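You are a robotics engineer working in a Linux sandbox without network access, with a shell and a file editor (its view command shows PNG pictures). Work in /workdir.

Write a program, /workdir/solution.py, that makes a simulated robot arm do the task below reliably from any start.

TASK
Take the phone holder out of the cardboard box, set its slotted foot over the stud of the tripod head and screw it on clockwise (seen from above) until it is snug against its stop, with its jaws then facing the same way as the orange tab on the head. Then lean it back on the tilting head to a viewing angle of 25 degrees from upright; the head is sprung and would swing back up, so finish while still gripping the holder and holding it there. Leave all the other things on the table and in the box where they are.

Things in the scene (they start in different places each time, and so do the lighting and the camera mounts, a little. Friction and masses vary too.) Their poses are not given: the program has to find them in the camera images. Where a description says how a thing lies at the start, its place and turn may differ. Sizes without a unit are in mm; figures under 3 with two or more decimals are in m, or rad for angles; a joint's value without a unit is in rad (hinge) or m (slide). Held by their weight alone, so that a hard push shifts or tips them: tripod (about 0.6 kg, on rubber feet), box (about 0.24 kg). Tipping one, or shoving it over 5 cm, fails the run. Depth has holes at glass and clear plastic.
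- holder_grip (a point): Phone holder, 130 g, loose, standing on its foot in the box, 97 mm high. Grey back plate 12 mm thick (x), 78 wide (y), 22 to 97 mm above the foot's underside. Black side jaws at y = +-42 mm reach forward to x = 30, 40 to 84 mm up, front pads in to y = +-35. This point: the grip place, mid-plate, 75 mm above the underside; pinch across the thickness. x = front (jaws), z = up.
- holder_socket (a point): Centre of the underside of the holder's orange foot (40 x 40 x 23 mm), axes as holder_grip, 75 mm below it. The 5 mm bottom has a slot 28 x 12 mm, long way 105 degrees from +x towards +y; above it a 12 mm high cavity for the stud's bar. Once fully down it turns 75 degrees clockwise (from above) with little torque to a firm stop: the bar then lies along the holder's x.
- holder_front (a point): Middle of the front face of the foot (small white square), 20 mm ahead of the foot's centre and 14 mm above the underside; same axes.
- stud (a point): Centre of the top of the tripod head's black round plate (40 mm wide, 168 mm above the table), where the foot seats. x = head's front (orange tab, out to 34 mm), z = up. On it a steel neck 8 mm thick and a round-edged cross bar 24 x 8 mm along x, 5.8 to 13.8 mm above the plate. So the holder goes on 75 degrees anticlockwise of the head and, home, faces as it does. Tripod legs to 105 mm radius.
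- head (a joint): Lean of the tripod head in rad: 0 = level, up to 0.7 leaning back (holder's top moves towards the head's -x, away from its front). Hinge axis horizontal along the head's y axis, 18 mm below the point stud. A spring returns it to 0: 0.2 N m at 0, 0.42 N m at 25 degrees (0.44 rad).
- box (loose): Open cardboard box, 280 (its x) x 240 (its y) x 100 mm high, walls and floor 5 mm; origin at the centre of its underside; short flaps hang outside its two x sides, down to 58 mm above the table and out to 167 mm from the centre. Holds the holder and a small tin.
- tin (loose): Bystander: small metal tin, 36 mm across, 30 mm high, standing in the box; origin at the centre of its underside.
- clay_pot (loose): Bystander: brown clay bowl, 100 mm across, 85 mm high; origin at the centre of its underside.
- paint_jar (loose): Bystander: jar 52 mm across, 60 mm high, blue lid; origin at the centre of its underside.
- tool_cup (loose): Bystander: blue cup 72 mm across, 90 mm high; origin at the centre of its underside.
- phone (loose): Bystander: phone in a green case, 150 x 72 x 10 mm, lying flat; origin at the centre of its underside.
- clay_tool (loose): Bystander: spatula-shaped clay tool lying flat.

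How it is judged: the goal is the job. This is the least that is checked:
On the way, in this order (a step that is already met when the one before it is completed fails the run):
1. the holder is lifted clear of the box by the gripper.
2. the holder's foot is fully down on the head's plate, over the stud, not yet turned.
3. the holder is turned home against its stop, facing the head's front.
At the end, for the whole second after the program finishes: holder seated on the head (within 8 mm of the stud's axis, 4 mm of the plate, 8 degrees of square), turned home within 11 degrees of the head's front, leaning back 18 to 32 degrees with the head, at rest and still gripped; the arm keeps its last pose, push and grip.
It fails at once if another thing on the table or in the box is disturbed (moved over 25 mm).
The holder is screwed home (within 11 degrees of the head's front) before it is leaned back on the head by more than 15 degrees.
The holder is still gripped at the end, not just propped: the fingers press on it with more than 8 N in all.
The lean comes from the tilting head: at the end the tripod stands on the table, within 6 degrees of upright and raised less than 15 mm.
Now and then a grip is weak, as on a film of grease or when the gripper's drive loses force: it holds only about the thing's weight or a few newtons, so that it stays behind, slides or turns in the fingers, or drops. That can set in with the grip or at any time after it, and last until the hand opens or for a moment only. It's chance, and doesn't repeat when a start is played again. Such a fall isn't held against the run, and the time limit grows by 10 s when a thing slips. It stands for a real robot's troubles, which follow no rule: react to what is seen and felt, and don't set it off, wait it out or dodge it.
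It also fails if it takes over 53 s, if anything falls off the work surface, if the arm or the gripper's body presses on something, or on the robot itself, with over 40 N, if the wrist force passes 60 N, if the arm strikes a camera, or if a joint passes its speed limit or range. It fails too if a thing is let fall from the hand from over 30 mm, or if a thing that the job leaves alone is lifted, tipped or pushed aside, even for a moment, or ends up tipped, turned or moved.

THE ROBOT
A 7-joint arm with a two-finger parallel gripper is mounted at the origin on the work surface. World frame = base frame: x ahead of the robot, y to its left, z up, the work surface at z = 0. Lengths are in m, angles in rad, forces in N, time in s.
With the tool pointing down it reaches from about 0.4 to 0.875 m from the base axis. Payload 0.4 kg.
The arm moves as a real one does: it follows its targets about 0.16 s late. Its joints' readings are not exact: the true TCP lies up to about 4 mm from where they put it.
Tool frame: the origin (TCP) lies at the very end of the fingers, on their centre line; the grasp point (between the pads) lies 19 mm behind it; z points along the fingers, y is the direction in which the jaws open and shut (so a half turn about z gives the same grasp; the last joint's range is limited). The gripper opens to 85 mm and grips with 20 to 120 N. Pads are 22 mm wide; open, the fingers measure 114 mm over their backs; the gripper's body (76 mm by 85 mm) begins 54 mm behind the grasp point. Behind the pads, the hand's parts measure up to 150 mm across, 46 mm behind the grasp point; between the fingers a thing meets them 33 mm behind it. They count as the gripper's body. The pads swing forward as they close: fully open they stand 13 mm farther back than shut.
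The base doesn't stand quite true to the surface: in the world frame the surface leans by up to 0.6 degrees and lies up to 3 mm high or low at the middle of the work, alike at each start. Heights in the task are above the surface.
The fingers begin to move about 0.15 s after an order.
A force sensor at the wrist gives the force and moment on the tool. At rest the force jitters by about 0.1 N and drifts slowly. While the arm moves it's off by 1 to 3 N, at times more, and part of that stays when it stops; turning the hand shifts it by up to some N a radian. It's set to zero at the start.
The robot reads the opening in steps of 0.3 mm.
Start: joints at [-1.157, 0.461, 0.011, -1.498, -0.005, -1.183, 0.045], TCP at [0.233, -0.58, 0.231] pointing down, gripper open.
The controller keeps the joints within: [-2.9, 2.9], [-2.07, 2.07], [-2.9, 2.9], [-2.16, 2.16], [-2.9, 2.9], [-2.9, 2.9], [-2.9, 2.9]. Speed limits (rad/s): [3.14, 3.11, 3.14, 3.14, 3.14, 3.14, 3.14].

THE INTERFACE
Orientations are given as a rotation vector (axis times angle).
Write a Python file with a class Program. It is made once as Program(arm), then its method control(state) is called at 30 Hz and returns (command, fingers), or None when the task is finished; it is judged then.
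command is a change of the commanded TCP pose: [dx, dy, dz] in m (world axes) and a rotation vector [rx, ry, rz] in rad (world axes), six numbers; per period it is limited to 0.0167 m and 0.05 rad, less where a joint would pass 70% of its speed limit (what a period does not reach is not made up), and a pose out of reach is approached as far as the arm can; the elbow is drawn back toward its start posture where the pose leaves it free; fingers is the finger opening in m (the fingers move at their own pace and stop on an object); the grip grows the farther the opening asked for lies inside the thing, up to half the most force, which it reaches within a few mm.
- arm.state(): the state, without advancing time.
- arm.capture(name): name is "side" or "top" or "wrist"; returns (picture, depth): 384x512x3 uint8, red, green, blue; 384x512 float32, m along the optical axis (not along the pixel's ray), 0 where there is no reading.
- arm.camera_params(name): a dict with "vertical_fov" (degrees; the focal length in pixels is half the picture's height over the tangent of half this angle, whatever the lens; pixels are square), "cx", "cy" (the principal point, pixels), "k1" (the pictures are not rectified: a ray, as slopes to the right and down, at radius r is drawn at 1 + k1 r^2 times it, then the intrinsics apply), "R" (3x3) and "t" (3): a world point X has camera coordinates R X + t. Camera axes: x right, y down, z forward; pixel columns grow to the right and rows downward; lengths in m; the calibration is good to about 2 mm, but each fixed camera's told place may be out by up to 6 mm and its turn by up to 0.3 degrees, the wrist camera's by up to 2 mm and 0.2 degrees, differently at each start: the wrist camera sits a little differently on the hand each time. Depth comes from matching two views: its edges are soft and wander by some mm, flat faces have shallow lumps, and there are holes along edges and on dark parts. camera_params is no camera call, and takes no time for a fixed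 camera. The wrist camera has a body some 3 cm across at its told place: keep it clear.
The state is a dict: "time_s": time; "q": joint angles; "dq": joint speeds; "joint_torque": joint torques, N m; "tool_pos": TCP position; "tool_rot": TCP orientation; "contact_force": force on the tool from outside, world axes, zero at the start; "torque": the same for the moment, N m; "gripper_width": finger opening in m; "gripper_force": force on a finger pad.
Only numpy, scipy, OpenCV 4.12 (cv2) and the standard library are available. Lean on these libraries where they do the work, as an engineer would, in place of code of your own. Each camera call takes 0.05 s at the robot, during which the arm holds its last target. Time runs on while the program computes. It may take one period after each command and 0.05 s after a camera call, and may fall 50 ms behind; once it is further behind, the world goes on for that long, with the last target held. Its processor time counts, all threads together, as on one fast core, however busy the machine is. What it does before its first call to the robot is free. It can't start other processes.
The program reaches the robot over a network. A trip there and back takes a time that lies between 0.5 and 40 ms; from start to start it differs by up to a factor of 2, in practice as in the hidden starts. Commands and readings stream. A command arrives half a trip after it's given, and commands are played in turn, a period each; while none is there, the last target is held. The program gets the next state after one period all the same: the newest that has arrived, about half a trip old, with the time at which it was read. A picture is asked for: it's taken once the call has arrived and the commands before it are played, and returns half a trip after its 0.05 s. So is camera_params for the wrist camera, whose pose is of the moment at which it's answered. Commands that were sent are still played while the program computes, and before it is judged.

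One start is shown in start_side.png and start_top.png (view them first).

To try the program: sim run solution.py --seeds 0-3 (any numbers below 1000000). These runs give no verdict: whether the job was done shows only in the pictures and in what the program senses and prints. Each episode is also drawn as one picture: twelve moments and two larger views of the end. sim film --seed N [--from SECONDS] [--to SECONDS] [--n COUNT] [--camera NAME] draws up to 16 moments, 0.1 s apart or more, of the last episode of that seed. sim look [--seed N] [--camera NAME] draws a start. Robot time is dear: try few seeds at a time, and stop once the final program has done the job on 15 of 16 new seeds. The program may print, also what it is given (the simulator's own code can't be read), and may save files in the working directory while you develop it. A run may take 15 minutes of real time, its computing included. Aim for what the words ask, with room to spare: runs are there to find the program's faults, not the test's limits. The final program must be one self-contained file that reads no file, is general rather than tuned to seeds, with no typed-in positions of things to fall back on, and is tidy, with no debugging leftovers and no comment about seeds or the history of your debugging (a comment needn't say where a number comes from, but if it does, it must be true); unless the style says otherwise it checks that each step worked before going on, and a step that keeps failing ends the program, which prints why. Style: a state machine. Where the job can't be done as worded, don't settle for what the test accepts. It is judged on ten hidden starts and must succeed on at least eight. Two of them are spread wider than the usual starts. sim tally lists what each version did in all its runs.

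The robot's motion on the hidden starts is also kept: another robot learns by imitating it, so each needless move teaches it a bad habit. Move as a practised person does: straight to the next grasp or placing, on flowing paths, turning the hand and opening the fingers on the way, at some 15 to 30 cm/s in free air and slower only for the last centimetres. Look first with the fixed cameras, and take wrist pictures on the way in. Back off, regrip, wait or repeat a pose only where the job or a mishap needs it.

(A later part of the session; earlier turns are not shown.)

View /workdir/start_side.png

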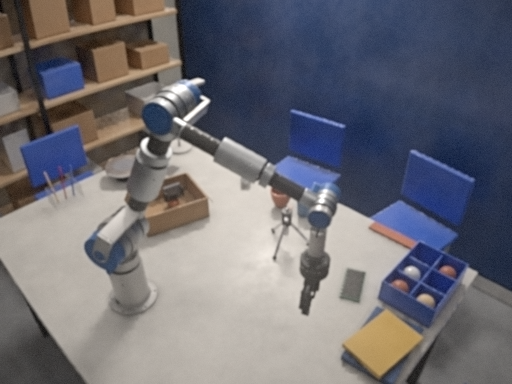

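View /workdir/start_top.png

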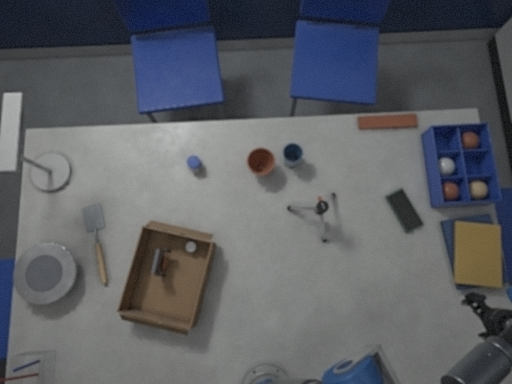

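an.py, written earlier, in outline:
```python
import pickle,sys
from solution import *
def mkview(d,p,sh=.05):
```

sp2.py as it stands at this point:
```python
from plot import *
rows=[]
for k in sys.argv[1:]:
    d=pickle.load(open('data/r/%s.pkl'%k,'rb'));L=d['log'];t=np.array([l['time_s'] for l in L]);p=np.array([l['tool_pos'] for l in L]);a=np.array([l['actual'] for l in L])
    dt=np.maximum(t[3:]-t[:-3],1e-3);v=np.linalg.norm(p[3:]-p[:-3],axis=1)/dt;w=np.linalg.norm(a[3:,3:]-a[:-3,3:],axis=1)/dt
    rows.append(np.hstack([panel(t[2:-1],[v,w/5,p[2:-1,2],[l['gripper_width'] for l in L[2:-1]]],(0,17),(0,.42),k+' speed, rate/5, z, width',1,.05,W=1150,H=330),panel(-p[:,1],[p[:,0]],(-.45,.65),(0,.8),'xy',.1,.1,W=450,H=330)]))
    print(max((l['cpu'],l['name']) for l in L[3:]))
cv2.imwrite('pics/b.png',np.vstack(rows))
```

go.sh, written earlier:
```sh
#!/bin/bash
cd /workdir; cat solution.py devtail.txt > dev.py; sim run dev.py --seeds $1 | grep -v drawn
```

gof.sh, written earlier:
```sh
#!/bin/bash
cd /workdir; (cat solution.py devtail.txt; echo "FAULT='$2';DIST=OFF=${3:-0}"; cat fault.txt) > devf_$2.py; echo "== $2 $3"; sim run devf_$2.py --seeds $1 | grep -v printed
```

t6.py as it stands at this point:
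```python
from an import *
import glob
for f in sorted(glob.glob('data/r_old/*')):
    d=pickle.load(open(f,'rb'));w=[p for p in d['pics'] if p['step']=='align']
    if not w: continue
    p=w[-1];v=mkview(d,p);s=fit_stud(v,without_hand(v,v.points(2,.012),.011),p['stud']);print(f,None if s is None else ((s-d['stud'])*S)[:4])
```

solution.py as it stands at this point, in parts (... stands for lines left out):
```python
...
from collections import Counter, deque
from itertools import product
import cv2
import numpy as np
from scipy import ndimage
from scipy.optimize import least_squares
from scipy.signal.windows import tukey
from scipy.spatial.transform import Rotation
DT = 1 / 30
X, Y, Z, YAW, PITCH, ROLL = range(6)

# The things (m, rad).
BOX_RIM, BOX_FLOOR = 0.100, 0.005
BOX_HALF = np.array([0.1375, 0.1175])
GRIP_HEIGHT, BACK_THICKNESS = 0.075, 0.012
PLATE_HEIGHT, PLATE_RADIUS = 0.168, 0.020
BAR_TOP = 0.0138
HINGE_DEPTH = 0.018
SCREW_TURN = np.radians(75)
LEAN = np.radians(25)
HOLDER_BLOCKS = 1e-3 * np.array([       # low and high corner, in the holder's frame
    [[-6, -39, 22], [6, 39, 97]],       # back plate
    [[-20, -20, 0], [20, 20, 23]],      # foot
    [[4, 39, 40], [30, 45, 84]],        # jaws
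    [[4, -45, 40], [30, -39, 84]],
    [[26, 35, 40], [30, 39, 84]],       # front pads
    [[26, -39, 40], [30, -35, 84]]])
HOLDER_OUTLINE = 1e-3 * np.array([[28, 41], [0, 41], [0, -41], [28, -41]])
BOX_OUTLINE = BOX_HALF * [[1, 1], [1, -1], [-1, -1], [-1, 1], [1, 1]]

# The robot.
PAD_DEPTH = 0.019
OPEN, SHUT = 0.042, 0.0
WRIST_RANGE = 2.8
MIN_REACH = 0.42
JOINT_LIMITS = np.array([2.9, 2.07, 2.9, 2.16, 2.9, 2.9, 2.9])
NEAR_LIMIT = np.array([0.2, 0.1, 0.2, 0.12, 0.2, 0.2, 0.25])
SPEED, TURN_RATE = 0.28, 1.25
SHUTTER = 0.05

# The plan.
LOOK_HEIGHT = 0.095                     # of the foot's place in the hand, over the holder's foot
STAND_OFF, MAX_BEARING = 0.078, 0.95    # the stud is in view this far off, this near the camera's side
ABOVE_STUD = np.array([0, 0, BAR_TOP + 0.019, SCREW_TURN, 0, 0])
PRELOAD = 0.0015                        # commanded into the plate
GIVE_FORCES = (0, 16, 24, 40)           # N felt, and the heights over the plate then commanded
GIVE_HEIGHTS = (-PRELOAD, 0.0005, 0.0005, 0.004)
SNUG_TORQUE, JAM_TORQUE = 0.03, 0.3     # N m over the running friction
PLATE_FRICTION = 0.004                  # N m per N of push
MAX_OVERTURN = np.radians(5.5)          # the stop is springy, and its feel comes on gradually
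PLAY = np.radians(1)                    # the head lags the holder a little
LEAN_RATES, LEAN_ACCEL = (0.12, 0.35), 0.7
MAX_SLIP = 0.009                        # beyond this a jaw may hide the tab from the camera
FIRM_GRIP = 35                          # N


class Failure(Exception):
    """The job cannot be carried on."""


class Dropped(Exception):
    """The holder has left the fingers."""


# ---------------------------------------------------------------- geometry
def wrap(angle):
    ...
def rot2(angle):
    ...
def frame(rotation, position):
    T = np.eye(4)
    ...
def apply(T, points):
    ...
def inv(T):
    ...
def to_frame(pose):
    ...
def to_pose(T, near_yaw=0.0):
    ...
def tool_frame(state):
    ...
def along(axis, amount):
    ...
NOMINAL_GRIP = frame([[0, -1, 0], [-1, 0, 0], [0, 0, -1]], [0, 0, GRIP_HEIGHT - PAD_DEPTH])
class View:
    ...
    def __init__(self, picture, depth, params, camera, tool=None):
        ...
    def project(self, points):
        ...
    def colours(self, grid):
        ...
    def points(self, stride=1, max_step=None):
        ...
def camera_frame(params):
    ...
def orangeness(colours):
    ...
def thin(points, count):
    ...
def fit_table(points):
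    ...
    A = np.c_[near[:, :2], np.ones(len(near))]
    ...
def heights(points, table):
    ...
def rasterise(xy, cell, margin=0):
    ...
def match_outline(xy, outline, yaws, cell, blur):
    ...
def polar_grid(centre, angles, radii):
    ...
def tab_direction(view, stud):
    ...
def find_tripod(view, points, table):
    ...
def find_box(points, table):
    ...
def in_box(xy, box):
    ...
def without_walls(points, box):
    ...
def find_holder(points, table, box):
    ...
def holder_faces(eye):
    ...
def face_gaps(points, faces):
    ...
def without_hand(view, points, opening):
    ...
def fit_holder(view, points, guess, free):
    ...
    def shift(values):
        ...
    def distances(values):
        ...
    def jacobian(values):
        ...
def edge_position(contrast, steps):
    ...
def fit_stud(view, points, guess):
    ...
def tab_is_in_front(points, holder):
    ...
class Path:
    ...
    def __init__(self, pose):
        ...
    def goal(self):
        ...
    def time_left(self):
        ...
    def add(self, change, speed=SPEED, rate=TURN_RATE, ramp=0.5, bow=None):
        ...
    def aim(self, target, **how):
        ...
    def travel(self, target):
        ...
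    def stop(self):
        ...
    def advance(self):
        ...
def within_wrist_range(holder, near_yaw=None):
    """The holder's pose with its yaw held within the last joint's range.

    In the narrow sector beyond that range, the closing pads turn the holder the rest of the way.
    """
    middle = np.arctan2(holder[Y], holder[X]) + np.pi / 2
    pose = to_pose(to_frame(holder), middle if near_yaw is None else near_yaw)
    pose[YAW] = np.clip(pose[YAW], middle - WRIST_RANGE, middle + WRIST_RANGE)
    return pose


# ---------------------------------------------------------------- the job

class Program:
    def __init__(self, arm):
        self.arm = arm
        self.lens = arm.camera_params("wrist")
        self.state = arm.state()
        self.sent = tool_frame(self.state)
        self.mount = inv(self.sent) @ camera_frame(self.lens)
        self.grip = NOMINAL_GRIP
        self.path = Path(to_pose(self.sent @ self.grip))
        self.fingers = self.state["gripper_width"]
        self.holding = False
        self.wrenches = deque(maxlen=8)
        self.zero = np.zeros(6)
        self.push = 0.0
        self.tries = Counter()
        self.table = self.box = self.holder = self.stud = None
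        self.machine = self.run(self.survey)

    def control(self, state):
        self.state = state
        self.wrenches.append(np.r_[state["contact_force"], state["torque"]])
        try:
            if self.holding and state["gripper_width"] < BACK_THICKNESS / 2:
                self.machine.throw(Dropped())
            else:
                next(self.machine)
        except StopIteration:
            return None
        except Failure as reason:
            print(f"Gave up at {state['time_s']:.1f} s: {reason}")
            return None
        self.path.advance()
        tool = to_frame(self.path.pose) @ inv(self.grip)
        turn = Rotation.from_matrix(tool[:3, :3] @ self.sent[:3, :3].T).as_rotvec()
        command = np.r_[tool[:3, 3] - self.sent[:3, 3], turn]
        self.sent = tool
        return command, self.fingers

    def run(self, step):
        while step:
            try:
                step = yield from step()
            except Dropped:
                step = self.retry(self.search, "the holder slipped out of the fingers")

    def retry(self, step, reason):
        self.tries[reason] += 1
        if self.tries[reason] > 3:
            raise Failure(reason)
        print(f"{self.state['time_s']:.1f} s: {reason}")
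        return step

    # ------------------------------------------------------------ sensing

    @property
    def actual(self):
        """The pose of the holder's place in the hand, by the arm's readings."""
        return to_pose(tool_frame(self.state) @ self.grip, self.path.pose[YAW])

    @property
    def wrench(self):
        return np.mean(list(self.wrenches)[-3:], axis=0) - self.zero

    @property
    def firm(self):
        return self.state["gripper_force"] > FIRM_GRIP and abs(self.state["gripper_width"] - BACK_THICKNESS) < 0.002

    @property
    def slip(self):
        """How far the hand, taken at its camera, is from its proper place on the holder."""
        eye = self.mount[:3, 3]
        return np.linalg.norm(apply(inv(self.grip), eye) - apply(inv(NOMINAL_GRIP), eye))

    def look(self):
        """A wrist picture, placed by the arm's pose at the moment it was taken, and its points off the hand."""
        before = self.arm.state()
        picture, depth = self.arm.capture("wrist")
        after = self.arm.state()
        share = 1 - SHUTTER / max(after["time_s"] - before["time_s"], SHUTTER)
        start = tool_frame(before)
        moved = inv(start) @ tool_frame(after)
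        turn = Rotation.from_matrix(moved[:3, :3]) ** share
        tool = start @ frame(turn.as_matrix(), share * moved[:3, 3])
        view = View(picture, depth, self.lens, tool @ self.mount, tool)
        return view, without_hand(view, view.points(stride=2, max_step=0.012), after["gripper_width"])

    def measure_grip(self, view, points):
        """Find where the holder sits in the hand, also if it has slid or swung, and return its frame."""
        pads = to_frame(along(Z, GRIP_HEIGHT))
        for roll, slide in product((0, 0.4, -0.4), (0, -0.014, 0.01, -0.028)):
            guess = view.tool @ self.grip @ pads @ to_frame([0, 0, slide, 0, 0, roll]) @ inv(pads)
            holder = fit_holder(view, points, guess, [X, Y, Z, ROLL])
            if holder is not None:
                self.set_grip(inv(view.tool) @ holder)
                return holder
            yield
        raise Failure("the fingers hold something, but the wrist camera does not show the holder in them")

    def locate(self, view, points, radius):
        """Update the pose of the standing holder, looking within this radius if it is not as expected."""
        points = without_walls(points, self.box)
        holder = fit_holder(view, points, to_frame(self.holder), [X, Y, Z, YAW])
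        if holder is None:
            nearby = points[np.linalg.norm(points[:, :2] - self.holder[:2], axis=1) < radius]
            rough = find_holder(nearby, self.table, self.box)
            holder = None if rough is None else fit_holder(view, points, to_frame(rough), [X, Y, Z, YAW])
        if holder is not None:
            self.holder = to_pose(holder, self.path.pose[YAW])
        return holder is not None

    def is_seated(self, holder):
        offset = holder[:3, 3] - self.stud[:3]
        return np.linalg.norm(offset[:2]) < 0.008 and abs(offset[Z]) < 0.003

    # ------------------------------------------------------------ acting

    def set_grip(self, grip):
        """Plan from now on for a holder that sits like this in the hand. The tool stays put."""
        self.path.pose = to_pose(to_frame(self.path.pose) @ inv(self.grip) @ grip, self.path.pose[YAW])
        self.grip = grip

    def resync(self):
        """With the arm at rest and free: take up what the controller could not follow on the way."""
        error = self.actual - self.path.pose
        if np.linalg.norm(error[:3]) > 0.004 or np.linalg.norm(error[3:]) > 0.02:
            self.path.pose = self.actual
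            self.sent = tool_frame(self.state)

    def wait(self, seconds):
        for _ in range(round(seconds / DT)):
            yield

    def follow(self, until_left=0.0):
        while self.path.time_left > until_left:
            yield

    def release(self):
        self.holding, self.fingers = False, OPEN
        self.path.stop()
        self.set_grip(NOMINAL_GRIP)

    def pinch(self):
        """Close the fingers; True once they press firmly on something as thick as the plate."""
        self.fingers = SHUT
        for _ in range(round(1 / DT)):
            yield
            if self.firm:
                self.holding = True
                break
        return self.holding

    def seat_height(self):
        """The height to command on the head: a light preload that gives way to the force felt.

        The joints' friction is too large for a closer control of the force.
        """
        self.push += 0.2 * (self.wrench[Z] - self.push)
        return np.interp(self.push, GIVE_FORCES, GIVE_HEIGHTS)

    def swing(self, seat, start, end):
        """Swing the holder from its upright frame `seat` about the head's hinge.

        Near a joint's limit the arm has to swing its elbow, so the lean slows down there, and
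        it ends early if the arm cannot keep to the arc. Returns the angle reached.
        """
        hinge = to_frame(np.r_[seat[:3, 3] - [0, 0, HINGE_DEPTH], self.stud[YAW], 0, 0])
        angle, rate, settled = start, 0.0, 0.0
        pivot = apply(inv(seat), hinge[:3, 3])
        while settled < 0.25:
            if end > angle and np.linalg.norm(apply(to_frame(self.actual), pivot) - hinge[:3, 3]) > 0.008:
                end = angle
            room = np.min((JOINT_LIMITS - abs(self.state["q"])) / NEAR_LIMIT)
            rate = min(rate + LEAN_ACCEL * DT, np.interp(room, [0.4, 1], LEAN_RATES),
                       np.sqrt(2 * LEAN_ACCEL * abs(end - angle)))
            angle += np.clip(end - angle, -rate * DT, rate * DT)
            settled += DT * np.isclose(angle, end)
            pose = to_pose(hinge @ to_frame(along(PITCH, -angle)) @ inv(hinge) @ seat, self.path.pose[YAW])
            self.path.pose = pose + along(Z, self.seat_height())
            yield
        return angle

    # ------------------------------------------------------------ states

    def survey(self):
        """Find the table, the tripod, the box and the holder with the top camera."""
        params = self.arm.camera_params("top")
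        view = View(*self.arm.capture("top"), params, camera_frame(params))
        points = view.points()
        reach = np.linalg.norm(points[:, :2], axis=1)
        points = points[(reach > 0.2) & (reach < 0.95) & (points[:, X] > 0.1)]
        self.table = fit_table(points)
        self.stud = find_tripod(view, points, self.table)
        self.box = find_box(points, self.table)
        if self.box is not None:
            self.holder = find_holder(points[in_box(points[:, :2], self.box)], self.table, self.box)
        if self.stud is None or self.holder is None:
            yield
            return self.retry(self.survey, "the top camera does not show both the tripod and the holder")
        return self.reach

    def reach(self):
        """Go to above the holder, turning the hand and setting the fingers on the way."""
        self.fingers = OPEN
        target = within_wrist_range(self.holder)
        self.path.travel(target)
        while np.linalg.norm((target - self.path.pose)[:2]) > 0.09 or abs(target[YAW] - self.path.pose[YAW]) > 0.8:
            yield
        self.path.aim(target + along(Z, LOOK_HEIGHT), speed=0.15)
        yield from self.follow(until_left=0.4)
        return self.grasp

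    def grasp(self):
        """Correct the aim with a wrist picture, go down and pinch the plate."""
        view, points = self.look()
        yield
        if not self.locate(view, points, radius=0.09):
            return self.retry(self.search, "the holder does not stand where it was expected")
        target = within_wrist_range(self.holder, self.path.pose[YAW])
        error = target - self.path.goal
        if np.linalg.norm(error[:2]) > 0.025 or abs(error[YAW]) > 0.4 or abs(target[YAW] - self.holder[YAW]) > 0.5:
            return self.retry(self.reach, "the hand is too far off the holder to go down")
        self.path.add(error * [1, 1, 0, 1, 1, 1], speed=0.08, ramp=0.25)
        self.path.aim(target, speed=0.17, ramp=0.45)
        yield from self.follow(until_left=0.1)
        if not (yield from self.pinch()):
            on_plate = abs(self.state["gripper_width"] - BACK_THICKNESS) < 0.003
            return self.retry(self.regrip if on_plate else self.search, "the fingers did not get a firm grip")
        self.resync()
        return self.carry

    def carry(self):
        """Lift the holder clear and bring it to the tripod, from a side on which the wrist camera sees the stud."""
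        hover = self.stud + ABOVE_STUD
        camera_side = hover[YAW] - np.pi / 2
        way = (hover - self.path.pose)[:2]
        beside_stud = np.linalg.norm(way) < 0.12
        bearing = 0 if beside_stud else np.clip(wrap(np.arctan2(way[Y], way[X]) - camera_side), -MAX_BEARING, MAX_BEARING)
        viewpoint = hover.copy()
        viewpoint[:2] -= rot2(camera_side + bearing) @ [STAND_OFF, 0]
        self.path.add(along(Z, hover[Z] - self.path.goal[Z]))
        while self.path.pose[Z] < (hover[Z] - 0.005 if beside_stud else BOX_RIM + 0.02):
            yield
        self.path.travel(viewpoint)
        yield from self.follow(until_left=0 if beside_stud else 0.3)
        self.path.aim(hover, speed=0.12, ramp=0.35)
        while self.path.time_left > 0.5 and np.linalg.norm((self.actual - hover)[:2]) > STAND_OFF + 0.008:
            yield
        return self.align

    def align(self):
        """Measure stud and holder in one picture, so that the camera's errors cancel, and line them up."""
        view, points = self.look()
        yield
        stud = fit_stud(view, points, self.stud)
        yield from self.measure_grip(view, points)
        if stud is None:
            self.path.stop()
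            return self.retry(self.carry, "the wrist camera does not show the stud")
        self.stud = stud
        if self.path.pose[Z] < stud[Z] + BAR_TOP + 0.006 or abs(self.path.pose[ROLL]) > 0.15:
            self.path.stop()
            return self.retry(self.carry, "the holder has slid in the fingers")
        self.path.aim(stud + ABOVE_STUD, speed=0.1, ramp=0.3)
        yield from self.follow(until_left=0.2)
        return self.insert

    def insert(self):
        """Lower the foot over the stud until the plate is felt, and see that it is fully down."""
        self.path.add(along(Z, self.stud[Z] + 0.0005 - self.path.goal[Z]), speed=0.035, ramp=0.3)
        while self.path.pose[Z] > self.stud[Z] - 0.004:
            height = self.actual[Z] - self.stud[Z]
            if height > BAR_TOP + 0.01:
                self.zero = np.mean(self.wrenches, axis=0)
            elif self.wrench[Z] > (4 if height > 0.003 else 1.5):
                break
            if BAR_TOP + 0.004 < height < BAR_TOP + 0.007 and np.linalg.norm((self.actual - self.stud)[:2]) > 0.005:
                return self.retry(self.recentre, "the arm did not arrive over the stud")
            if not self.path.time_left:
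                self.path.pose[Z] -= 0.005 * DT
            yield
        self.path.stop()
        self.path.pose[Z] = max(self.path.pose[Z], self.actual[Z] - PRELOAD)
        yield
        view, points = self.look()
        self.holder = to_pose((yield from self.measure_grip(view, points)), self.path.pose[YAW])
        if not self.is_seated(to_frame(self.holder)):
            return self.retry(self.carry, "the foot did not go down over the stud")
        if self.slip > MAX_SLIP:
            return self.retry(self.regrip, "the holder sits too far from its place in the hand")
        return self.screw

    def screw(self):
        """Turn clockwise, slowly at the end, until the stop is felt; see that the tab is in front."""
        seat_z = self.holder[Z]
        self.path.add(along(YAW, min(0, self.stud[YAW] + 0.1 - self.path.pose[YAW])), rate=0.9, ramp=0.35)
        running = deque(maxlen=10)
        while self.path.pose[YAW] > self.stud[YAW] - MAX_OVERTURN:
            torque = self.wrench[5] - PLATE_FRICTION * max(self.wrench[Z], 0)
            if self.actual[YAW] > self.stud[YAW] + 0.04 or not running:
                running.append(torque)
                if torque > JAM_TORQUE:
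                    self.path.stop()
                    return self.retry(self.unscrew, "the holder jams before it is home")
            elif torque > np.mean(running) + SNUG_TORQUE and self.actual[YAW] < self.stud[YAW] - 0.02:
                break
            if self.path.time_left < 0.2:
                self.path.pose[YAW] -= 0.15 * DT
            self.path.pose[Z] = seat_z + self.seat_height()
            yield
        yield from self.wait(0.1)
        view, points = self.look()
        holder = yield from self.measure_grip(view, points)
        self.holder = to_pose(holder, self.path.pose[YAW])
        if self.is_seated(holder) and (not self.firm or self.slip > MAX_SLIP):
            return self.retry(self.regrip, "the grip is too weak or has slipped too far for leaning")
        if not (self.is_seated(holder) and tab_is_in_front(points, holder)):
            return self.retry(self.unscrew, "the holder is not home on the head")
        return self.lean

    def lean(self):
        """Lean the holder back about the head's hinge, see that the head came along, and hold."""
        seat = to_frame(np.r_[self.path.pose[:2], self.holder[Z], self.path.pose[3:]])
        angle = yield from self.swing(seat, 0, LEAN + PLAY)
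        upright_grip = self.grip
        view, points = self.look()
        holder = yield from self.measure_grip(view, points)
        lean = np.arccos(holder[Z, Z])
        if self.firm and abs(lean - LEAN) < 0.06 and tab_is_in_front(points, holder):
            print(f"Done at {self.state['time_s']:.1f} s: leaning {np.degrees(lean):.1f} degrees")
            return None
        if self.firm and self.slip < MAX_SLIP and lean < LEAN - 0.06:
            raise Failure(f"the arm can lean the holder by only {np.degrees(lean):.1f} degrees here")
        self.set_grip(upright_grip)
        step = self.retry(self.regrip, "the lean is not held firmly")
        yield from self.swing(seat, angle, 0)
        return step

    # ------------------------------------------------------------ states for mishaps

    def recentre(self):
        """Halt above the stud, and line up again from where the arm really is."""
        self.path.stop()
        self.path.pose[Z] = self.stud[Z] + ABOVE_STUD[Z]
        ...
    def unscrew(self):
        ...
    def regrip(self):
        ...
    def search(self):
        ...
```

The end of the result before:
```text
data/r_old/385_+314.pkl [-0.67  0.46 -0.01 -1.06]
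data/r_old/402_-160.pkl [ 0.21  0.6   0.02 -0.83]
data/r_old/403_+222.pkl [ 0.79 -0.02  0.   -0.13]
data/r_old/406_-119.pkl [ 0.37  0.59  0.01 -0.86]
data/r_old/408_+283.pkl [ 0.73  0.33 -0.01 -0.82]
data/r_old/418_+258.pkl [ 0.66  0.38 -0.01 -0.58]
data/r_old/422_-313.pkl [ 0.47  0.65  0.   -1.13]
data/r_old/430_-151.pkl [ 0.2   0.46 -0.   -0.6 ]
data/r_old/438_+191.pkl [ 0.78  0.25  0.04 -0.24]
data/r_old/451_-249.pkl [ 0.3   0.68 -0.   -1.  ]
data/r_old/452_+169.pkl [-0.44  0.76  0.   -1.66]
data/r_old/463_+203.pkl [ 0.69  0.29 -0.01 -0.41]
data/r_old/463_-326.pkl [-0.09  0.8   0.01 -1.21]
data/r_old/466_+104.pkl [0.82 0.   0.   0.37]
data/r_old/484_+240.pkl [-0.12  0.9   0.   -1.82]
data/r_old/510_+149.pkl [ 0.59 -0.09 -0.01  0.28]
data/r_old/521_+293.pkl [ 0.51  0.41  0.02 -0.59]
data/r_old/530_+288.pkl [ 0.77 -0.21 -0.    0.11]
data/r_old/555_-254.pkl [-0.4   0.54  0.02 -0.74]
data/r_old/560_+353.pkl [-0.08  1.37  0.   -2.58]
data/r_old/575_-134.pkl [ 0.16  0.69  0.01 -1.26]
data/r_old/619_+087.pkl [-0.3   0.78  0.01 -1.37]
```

```bash
cd /workdir; cat > t7.py <<'E'
from an import *
import glob
tiles=[]
for f in sorted(glob.glob('data/r_old/*'))[:12]:
    d=pickle.load(open(f,'rb'));w=[p for p in d['pics'] if p['step']=='align']
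    if not w: continue
    p=w[-1];v=mkview(d,p);st=d['stud'][:3];away=st[:2]-v.camera[:2,3]
    angles=np.arctan2(away[1],away[0])+np.radians(np.arange(0,360,4));radii=np.arange(0.0145,0.027,0.00025)
    grey=v.colours(polar_grid(st,angles,radii)).mean(-1);e=edge_position(ndimage.gaussian_filter1d(grey,2,order=1,mode='nearest'),radii)
    print(f[-12:],'off %.0f'%(np.linalg.norm(away)*1e3),np.median(e.reshape(10,9),1)*1e3)
E
python3 t7.py
```

```text
385_+314.pkl off 6 [19.31 19.23 19.28 19.23 20.98 19.31 19.18 19.33 19.29 19.45]
402_-160.pkl off 29 [19.58 19.49 19.54 19.44 19.31 22.11 19.45 19.48 19.44 19.43]
403_+222.pkl off 13 [19.39 19.31 19.45 19.36 19.33 19.41 19.29 19.81 19.46 19.38]
406_-119.pkl off 26 [19.42 19.43 19.3  19.46 19.37 19.68 19.42 19.36 19.41 19.33]
408_+283.pkl off 14 [19.34 19.66 19.21 19.23 19.31 19.18 19.59 19.31 19.21 19.35]
418_+258.pkl off 7 [19.39 19.34 20.39 19.4  19.41 19.43 19.3  20.74 19.43 19.41]
422_-313.pkl off 19 [19.81 19.42 19.24 19.36 19.28 21.5  19.4  19.34 19.34 19.15]
430_-151.pkl off 22 [19.7  19.56 19.47 19.62 19.51 21.82 19.63 19.61 19.57 19.41]
438_+191.pkl off 7 [19.26 19.35 19.51 19.28 19.3  19.45 19.21 20.74 19.43 19.34]
451_-249.pkl off 19 [19.81 19.48 19.27 19.47 19.16 19.59 19.47 19.34 19.33 19.24]
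452_+169.pkl off 11 [19.85 19.29 19.37 19.39 19.45 20.14 19.19 19.49 19.34 19.29]
463_+203.pkl off 12 [19.37 20.26 19.24 19.42 19.27 19.4  21.19 19.43 19.38 19.28]
```

```bash
cd /workdir; sed -i 's/^PLATE_HEIGHT, PLATE_RADIUS = 0.168, 0.020/PLATE_HEIGHT = 0.168\nPLATE_RADIUS = 0.01935                  # as its outline measures in wrist pictures/' solution.py; python3 t6.py | awk '{$1="";print}' | tr '\n' ' '; echo; rm data/r/*; for s in 110-112 115-116; do ./go.sh $s | grep -v printed; done; cat > t8.py <<'E'
from an import *
import glob,os
for f in sorted(glob.glob('data/r/*')):
    g=f.replace('/r/','/r_old/')
    if os.path.exists(g):
        d,e=pickle.load(open(f,'rb')),pickle.load(open(g,'rb'));p=[p for p in d['pics'] if p['step']=='align'][0]
        print(f,((d['stud']-e['stud'])*S)[:4],apply(inv(mkview(d,p).tool),d['stud'][:3])*1e3)
E
python3 t8.py; python3 sp2.py 560_+353 463_-326 418_+258
```

View /workdir/pics/b.png

```text
 [-0.07 0.03 0. 0.05]  [-0.03 -0.16 -0.01 0.85]  [-0.02 0.03 0. -0.09]  [-0.03 -0.06 0. 0.56]  [ 0.04 0.01 -0.01 0.15]  [-0.05 0.1 -0. -0.22]  [ 0.01 -0.03 -0. 0.37]  [-0.04 -0.3 -0. 1.01]  [ 0.02 0.02 0. -0.04]  [ 0.05 -0.08 -0.02 0.5 ]  [0.02 0. 0. 0.2 ]  [-0.01 -0.01 0. 0.2 ]  [0.04 0.02 0. 0.47]  [0.04 0.01 0. 0.08]  [0.03 0.01 0. 0.14]  [-0.18 -0.02 -0.01 0.36]  [-0.11 -0.12 -0. 0.74]  [ 0.02 0.06 -0. -0.18]  [ 0.06 -0.15 0. 0.73]  [-0.01 0.52 -0. -0.92]  [-0.05 -0.14 -0. 0.58]  [-0.01 0. 0. 0.21] 
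seed 110: ran (16.88 s, 0.12 s of it while the program computed)
  peaks (forces smoothed over 0.04 s; joint_speed as a share of its limit): {'wrist_N': 25.4, 'joint_speed': 0.28}
    Done at 15.4 s: leaning 25.7 degrees
    555_-254 survey@0.0 reach@0.0 grasp@3.9 carry@5.2 align@8.0 insert@8.6 screw@10.4 lean@13.4
    end yaw -6.4 Fz 3..24 minGF 59 qmax [1.16 0.52 0.41 2.06 0.41 1.26 1.21]
    stud [ 0.5734 -0.2565  0.1695  0.0197  0.      0.    ] grip [-1.6 -1.8 -1.4  0.   0.  -1. ]
seed 111: ran (15.97 s, 0.11 s of it while the program computed)
  peaks (forces smoothed over 0.04 s; joint_speed as a share of its limit): {'wrist_N': 20.39, 'joint_speed': 0.3}
    Done at 14.5 s: leaning 26.1 degrees
    418_+258 survey@0.0 reach@0.0 grasp@2.4 carry@3.8 align@6.7 insert@7.4 screw@9.1 lean@12.1
    end yaw -6.4 Fz 4..21 minGF 60 qmax [1.45 0.65 0.65 2.15 0.38 1.2  2.63]
    stud [0.4225 0.2656 0.168  0.143  0.     0.    ] grip [-1.8 -1.5 -0.4  0.   0.  -0.8]
seed 112: ran (16.46 s, 0.13 s of it while the program computed)
  peaks (forces smoothed over 0.04 s; joint_speed as a share of its limit): {'wrist_N': 21.82, 'joint_speed': 0.32}
    Done at 15.0 s: leaning 26.1 degrees
    560_+354 survey@0.0 reach@0.0 grasp@2.6 carry@4.0 align@7.1 insert@7.8 screw@9.5 lean@12.5
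    end yaw -6.2 Fz 2..21 minGF 61 qmax [1.16 0.68 0.39 1.72 0.29 1.28 2.88]
    stud [ 0.5672  0.3534  0.1699 -0.257   0.      0.    ] grip [-2.7  1.  -1.2  0.   0.   0. ]
3 run
seed 115: ran (17.37 s, 0.09 s of it while the program computed)
  peaks (forces smoothed over 0.04 s; joint_speed as a share of its limit): {'wrist_N': 20.2, 'joint_speed': 0.26}
    Done at 15.9 s: leaning 25.8 degrees
    463_-326 survey@0.0 reach@0.0 grasp@4.0 carry@5.4 align@8.6 insert@9.2 screw@10.9 lean@13.9
    end yaw -6.5 Fz 2..21 minGF 61 qmax [1.16 0.54 0.45 2.06 0.55 1.21 0.79]
    stud [ 0.4724 -0.3316  0.1653  0.226   0.      0.    ] grip [-1.  -3.2 -0.3  0.   0.  -1.2]
seed 116: ran (16.72 s, 0.1 s of it while the program computed)
  peaks (forces smoothed over 0.04 s; joint_speed as a share of its limit): {'wrist_N': 26.6, 'joint_speed': 0.51}
    Done at 15.3 s: leaning 26.0 degrees
    452_+169 survey@0.0 reach@0.0 grasp@2.4 carry@3.7 align@7.6 insert@8.3 screw@10.0 lean@12.7
    end yaw -3.8 Fz 6..25 minGF 59 qmax [1.38 0.47 0.89 2.15 0.1  1.18 2.74]
    stud [0.4608 0.1695 0.1668 0.3286 0.     0.    ] grip [-0.4 -0.9 -1.4  0.   0.   0.2]
2 run
data/r/418_+258.pkl [-0.8  -1.37  0.08  0.92] [ 36.9  -84.67  86.9 ]
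data/r/452_+169.pkl [-0.64 -0.72 -0.31  0.05] [ 50.42 -73.61  87.42]
data/r/463_-326.pkl [ 1.38  0.55  0.28 -0.19] [55.31 73.28 92.93]
data/r/555_-254.pkl [1.31 0.41 0.19 0.19] [65.75 62.52 86.32]
Traceback (most recent call last):
  File "/workdir/sp2.py", line 4, in <module>
    d=pickle.load(open('data/r/%s.pkl'%k,'rb'));L=d['log'];t=np.array([l['time_s'] for l in L]);p=np.array([l['tool_pos'] for l in L]);a=np.array([l['actual'] for l in L])
                  ~~~~^^^^^^^^^^^^^^^^^^^^^^^^
FileNotFoundError: [Errno 2] No such file or directory: 'data/r/560_+353.pkl'
```

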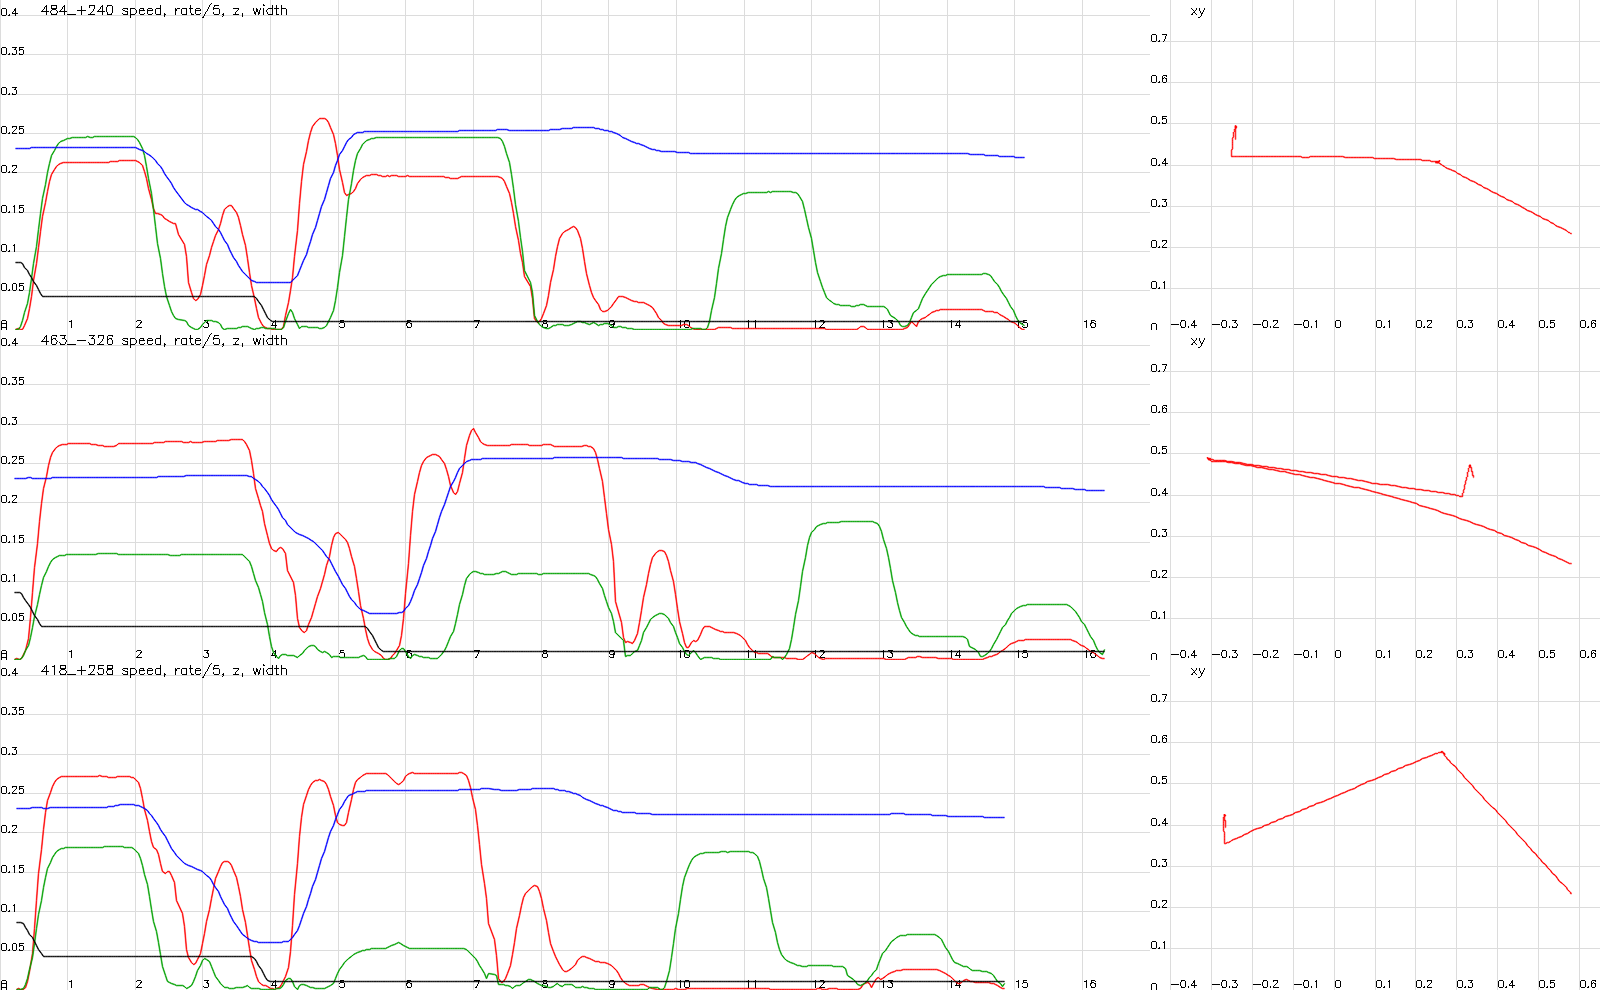

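```bash
cd /workdir; python3 sp2.py 560_+354 463_-326 418_+258 >/dev/null; cat > t9.py <<'E'
from an import *
import glob,os
r=[];r2=[]
for f in sorted(glob.glob('data/r/*'))[:int(sys.argv[1])]:
    d=pickle.load(open(f,'rb'));p=[p for p in d['pics'] if p['step']=='align'][0];v=mkview(d,p)
    o=ortho(v,to_frame(d['stud']),0,.045,320);cv2.circle(o,(160,160),69,(0,255,255));r.append(o);r2.append(cv2.resize(p['im'][:,:,::-1],(320,240)))
    print(f,p['after']['time_s']-p['before']['time_s'],(p['after']['tool_pos']-p['before']['tool_pos'])*1e3)
cv2.imwrite('pics/a.png',np.vstack([np.hstack(r),np.hstack(r2)]))
E
python3 t9.py 5
```

View /workdir/pics/a.png

View /workdir/pics/b.png

```text
data/r/418_+258.pkl 0.04999999999999982 [-2.93  6.05  0.  ]
data/r/452_+169.pkl 0.04999999999999982 [0.87 4.03 0.57]
data/r/463_-326.pkl 0.049999999999998934 [ 0.17 -7.    0.25]
data/r/555_-254.pkl 0.049999999999998934 [ 1.25 -6.86 -0.28]
data/r/560_+354.pkl 0.04999999999999982 [-0.05  7.1  -0.48]
```

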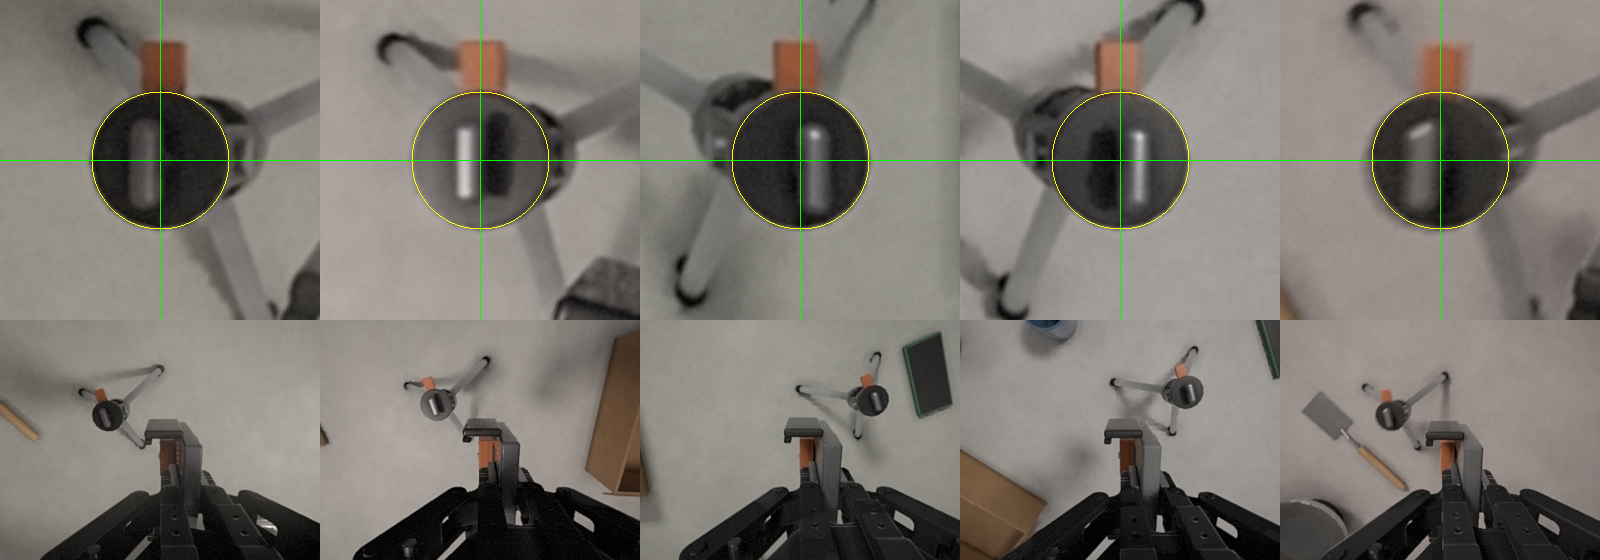

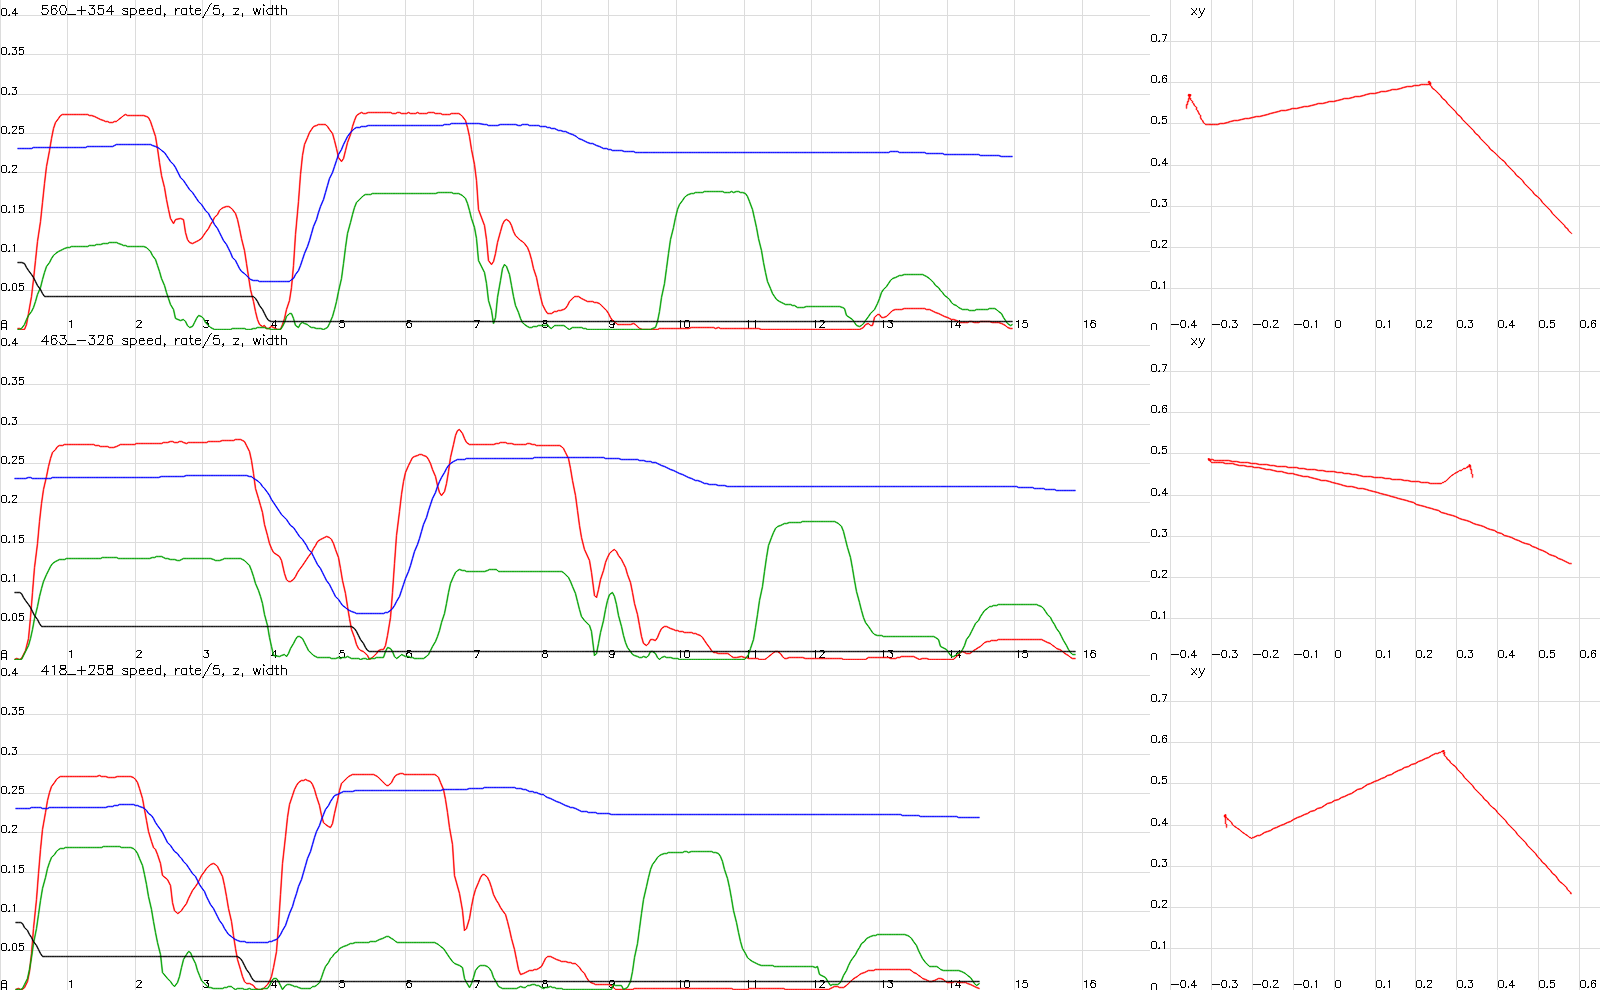

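```bash
cd /workdir; python3 - <<'E'
s=open('solution.py').read()
def rep(a,b):
    global s
    assert s.count(a)==1,(s.count(a),a); s=s.replace(a,b)
rep("until_left=0 if beside_stud else 0.3)","until_left=0 if beside_stud else 0.2)")
rep("> STAND_OFF + 0.008:","> STAND_OFF:")
rep('''        bearing = 0 if beside_stud else np.clip(wrap(np.arctan2(way[Y], way[X]) - camera_side), -MAX_BEARING, MAX_BEARING)
        viewpoint = hover.copy()
        viewpoint[:2] -= rot2(camera_side + bearing) @ [STAND_OFF, 0]
''','''        bearing = 0 if beside_stud else wrap(np.arctan2(way[Y], way[X]) - camera_side)
        viewpoint = hover.copy()
        viewpoint[:2] -= rot2(camera_side + np.clip(bearing, -MAX_BEARING, MAX_BEARING)) @ [STAND_OFF, 0]
''')
rep('''        self.path.aim(hover, speed=0.12, ramp=0.35)
        while self.path.time_left > 0.5 and np.linalg.norm((self.actual - hover)[:2]) > STAND_OFF:
            yield
''','''        self.path.aim(hover, speed=0.12, ramp=0.35)
        while self.path.time_left > 0.65 and np.linalg.norm((self.actual - hover)[:2]) > STAND_OFF - 0.003:
            yield
''')
rep('''        self.path.travel(viewpoint)
        yield from self.follow(until_left=0 if beside_stud else 0.2)
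''','''        self.path.travel(viewpoint)
        yield from self.follow(until_left=0.2)
''')
i=s.index("        for roll, slide in product");j=s.index("    def locate(")
s=s[:i]+'''        while True:
            for roll, slide in product((0, 0.4, -0.4), (0, -0.014, 0.01, -0.028)):
                guess = view.tool @ self.grip @ pads @ to_frame([0, 0, slide, 0, 0, roll]) @ inv(pads)
                holder = fit_holder(view, points, guess, [X, Y, Z, ROLL])
                if holder is not None:
                    self.set_grip(inv(view.tool) @ holder)
                    return holder
                self.path.stop()
                yield
            self.count_mishap("the wrist camera does not show the holder in the fingers")
            view, points = self.look()

'''+s[j:]
rep('''    def retry(self, step, reason):
        self.tries[reason] += 1
        if self.tries[reason] > 3:
            raise Failure(reason)
        print(f"{self.state['time_s']:.1f} s: {reason}")
        return step
''','''    def count_mishap(self, reason):
        self.mishaps[reason] += 1
        if self.mishaps[reason] > MAX_RETRIES:
            raise Failure(reason)
        print(f"{self.state['time_s']:.1f} s: {reason}")

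    def retry(self, step, reason):
        self.count_mishap(reason)
        return step
''')
rep("self.tries = Counter()","self.mishaps = Counter()")
i=s.index("        upright_grip = self.grip");j=s.index("    # ------------------------------------------------------------ states for mishaps")
s=s[:i]+'''        upright_grip = self.grip
        if self.firm:
            view, points = self.look()
            holder = yield from self.measure_grip(view, points)
            lean = np.degrees(np.arccos(holder[Z, Z]))
            if abs(lean - np.degrees(LEAN)) < 3 and tab_is_in_front(points, holder):
                print(f"Done at {self.state['time_s']:.1f} s: leaning {lean:.1f} degrees")
                return None
            if lean < np.degrees(LEAN) - 3 and self.slip < MAX_SLIP:
                raise Failure(f"the arm can lean the holder by only {lean:.1f} degrees here")
        self.count_mishap("the lean is not held firmly")
        self.set_grip(upright_grip)
        yield from self.swing(seat, angle, 0)
        return self.regrip

'''+s[j:]
rep("while settled < 0.25:","while settled < 0.4:")
i=s.index("# The robot.");j=s.index("class Failure")
s=s[:i]+'''# The robot.
PAD_DEPTH = 0.019                       # of the grasp point behind the TCP
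OPEN, SHUT = 0.042, 0.0
FIRM_GRIP = 35                          # N on a pad
WRIST_RANGE = 2.8                       # of the hand's yaw, either side of the arm's plane
MIN_REACH = 0.42                        # kept from the base axis when travelling
JOINT_LIMITS = np.array([2.9, 2.07, 2.9, 2.16, 2.9, 2.9, 2.9])
NEAR_LIMIT = np.array([0.2, 0.1, 0.2, 0.12, 0.2, 0.2, 0.25])
SHUTTER = 0.05                          # s from the taking of a picture to its return

# The plan.
SPEED, TURN_RATE = 0.28, 1.25           # in free air
LOOK_HEIGHT = 0.095                     # over the grasp, where the way down is checked
STAND_OFF, MAX_BEARING = 0.078, 0.95    # the stud is in view this far off, this near the camera's side
ABOVE_STUD = np.array([0, 0, BAR_TOP + 0.019, SCREW_TURN, 0, 0])
PRELOAD = 0.0015                        # commanded into the plate
GIVE_FORCES = (0, 16, 24, 40)           # N felt, and the heights over the plate then commanded
GIVE_HEIGHTS = (-PRELOAD, 0.0005, 0.0005, 0.004)
PLATE_FRICTION = 0.004                  # N m per N of push
SNUG_TORQUE, JAM_TORQUE = 0.03, 0.3     # N m over the running friction
MAX_OVERTURN = np.radians(5.5)          # the stop is springy, and its feel comes on gradually
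PLAY = np.radians(1)                    # the head lags the holder a little
LEAN_RATES = (0.12, 0.35)               # rad/s, near a joint's limit and away from it
LEAN_ACCEL = 0.7
MAX_SLIP = 0.009                        # beyond this a jaw may hide the tab from the camera
MAX_RETRIES = 3                         # for each kind of mishap


'''+s[j:]
open('solution.py','w').write(s)
E
sed -i "s/s.done=s.n>=(1 if FAULT=='weak1' else 2)/s.done=True/" fault.txt
cat > t10.py <<'E'
from an import *
import solution,glob
res={}
for f in sorted(glob.glob('data/r/*')+glob.glob('data/r_old/*')):
    d=pickle.load(open(f,'rb'))
    for p in d['pics']:
        if p['cam']!='wrist' or p['step'] in('search',) or '510_' in f: continue
        v=mkview(d,p);P=without_hand(v,v.points(2,.012),p['after']['gripper_width'])
        if p['step'] in('grasp','regrip'): P=without_walls(P,d['box']);g=to_frame(p['holder']);fr=[0,1,2,3]
        else: g=v.tool@p['grip'];fr=[0,1,2,5]
        H=fit_holder(v,P,g,fr)
        if H is None: print('none',f,p['step']);continue
        L=apply(inv(g),P);L=thin(P[(abs(L-[.005,0,.06])<[.04,.065,.048]).all(1)],400);L=apply(inv(H),L);on=np.linalg.norm(face_gaps(L,holder_faces(apply(inv(H),v.camera[:3,3]))),axis=1)<.002
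        res.setdefault(p['step'],[]).append(((on&(L[:,2]>.094)).sum(),(on&(L[:,0]>.01)&(L[:,2]>.06)).sum(),on[L[:,2]>.04].mean()))
for k,r in res.items(): print(k,len(r),np.min(r,0),np.median(r,0))
E
python3 t10.py; ./gof.sh 203 miss -0.007; ./gof.sh 206 slid; ./gof.sh 204 weak2; ./gof.sh 202 stay
```

```text
none data/r_old/438_+191.pkl grasp
grasp 29 [165.    24.     0.97] [229.    46.     0.99]
align 27 [195.    90.     0.99] [282. 118.   1.]
insert 27 [194.    85.     0.99] [273. 117.   1.]
screw 28 [195.    88.     0.99] [282.5 118.    1. ]
lean 27 [198.    87.     0.99] [277. 115.   1.]
regrip 4 [293.  57.   1.] [306.5  89.    1. ]
== miss -0.007
seed 203: ran (18.48 s, 0.12 s of it while the program computed)
  peaks (forces smoothed over 0.04 s; joint_speed as a share of its limit): {'wrist_N': 23.65, 'joint_speed': 0.26}
    8.6 s: the foot did not go down over the stud
    Done at 17.0 s: leaning 26.0 degrees
    521_+293 survey@0.0 reach@0.0 grasp@2.2 carry@3.6 align@7.0 insert@7.6 carry@8.6 align@9.5 insert@10.4 screw@12.2 lean@14.8
    end yaw -2.8 Fz 3..23 minGF 62 qmax [1.16 0.69 0.32 1.89 0.4  1.23 2.81]
    stud [ 0.5316  0.2944  0.1665 -0.1771  0.      0.    ] grip [-1.5  0.2 -1.4  0.   0.  -0.6]
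seed 203 drawn, picture: /workdir/pics/film_116_203.png
1 run
== slid 
seed 206: ran (18.08 s, 0.07 s of it while the program computed)
  peaks (forces smoothed over 0.04 s; joint_speed as a share of its limit): {'wrist_N': 24.13, 'joint_speed': 0.5}
    6.4 s: the holder has slid in the fingers
    9.9 s: the holder sits too far from its place in the hand
    Done at 16.6 s: leaning 25.9 degrees
    510_+149 survey@0.0 reach@0.0 grasp@2.0 carry@3.2 align@6.3 carry@6.4 align@7.3 insert@8.2 regrip@9.9 screw@11.4 lean@14.4
    end yaw -6.5 Fz -2..23 minGF 38 qmax [1.16 0.46 0.33 2.12 0.42 1.47 2.59]
    stud [ 0.5151  0.1519  0.166  -0.1016  0.      0.    ] grip [-1.  -1.4  1.4  0.   0.  -0.9]
seed 206 drawn, picture: /workdir/pics/film_117_206.png
1 run
== weak2 
seed 204: ran (24.67 s, 0.08 s of it while the program computed)
  peaks (forces smoothed over 0.04 s; joint_speed as a share of its limit): {'wrist_N': 8.95, 'joint_speed': 0.5}
    12.7 s: the grip is too weak or has slipped too far for leaning
    16.8 s: the lean is not held firmly
    Done at 23.2 s: leaning 26.1 degrees
    530_+288 survey@0.0 reach@0.0 grasp@2.4 carry@3.8 align@7.5 insert@8.0 screw@9.7 regrip@12.7 screw@13.9 lean@14.6 regrip@19.2 screw@20.3 lean@21.0
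    end yaw -6.2 Fz -1..10 minGF 25 qmax [1.16 0.59 0.3  1.9  0.42 1.21 2.86]
    stud [ 0.5338  0.2963  0.168  -0.1685  0.      0.    ] grip [-1.   0.5  0.2  0.   0.   0. ]
seed 204 drawn, picture: /workdir/pics/film_118_204.png
1 run
== stay 
seed 202: ran (19.57 s, 0.09 s of it while the program computed)
  peaks (forces smoothed over 0.04 s; joint_speed as a share of its limit): {'wrist_N': 22.16, 'joint_speed': 0.53}
    4.1 s: the holder slipped out of the fingers
    Done at 18.1 s: leaning 26.1 degrees
    466_+104 survey@0.0 reach@0.0 grasp@1.9 carry@3.3 search@4.1 reach@4.6 grasp@5.2 carry@6.6 align@10.1 insert@10.6 screw@12.3 lean@15.3
    end yaw -5.9 Fz 3..22 minGF 0 qmax [1.49 0.46 1.11 2.16 0.11 1.18 2.18]
    stud [0.4696 0.107  0.1674 0.1608 0.     0.    ] grip [-0.5  1.2 -2.   0.   0.   0.7]
seed 202 drawn, picture: /workdir/pics/film_119_202.png
1 run
```

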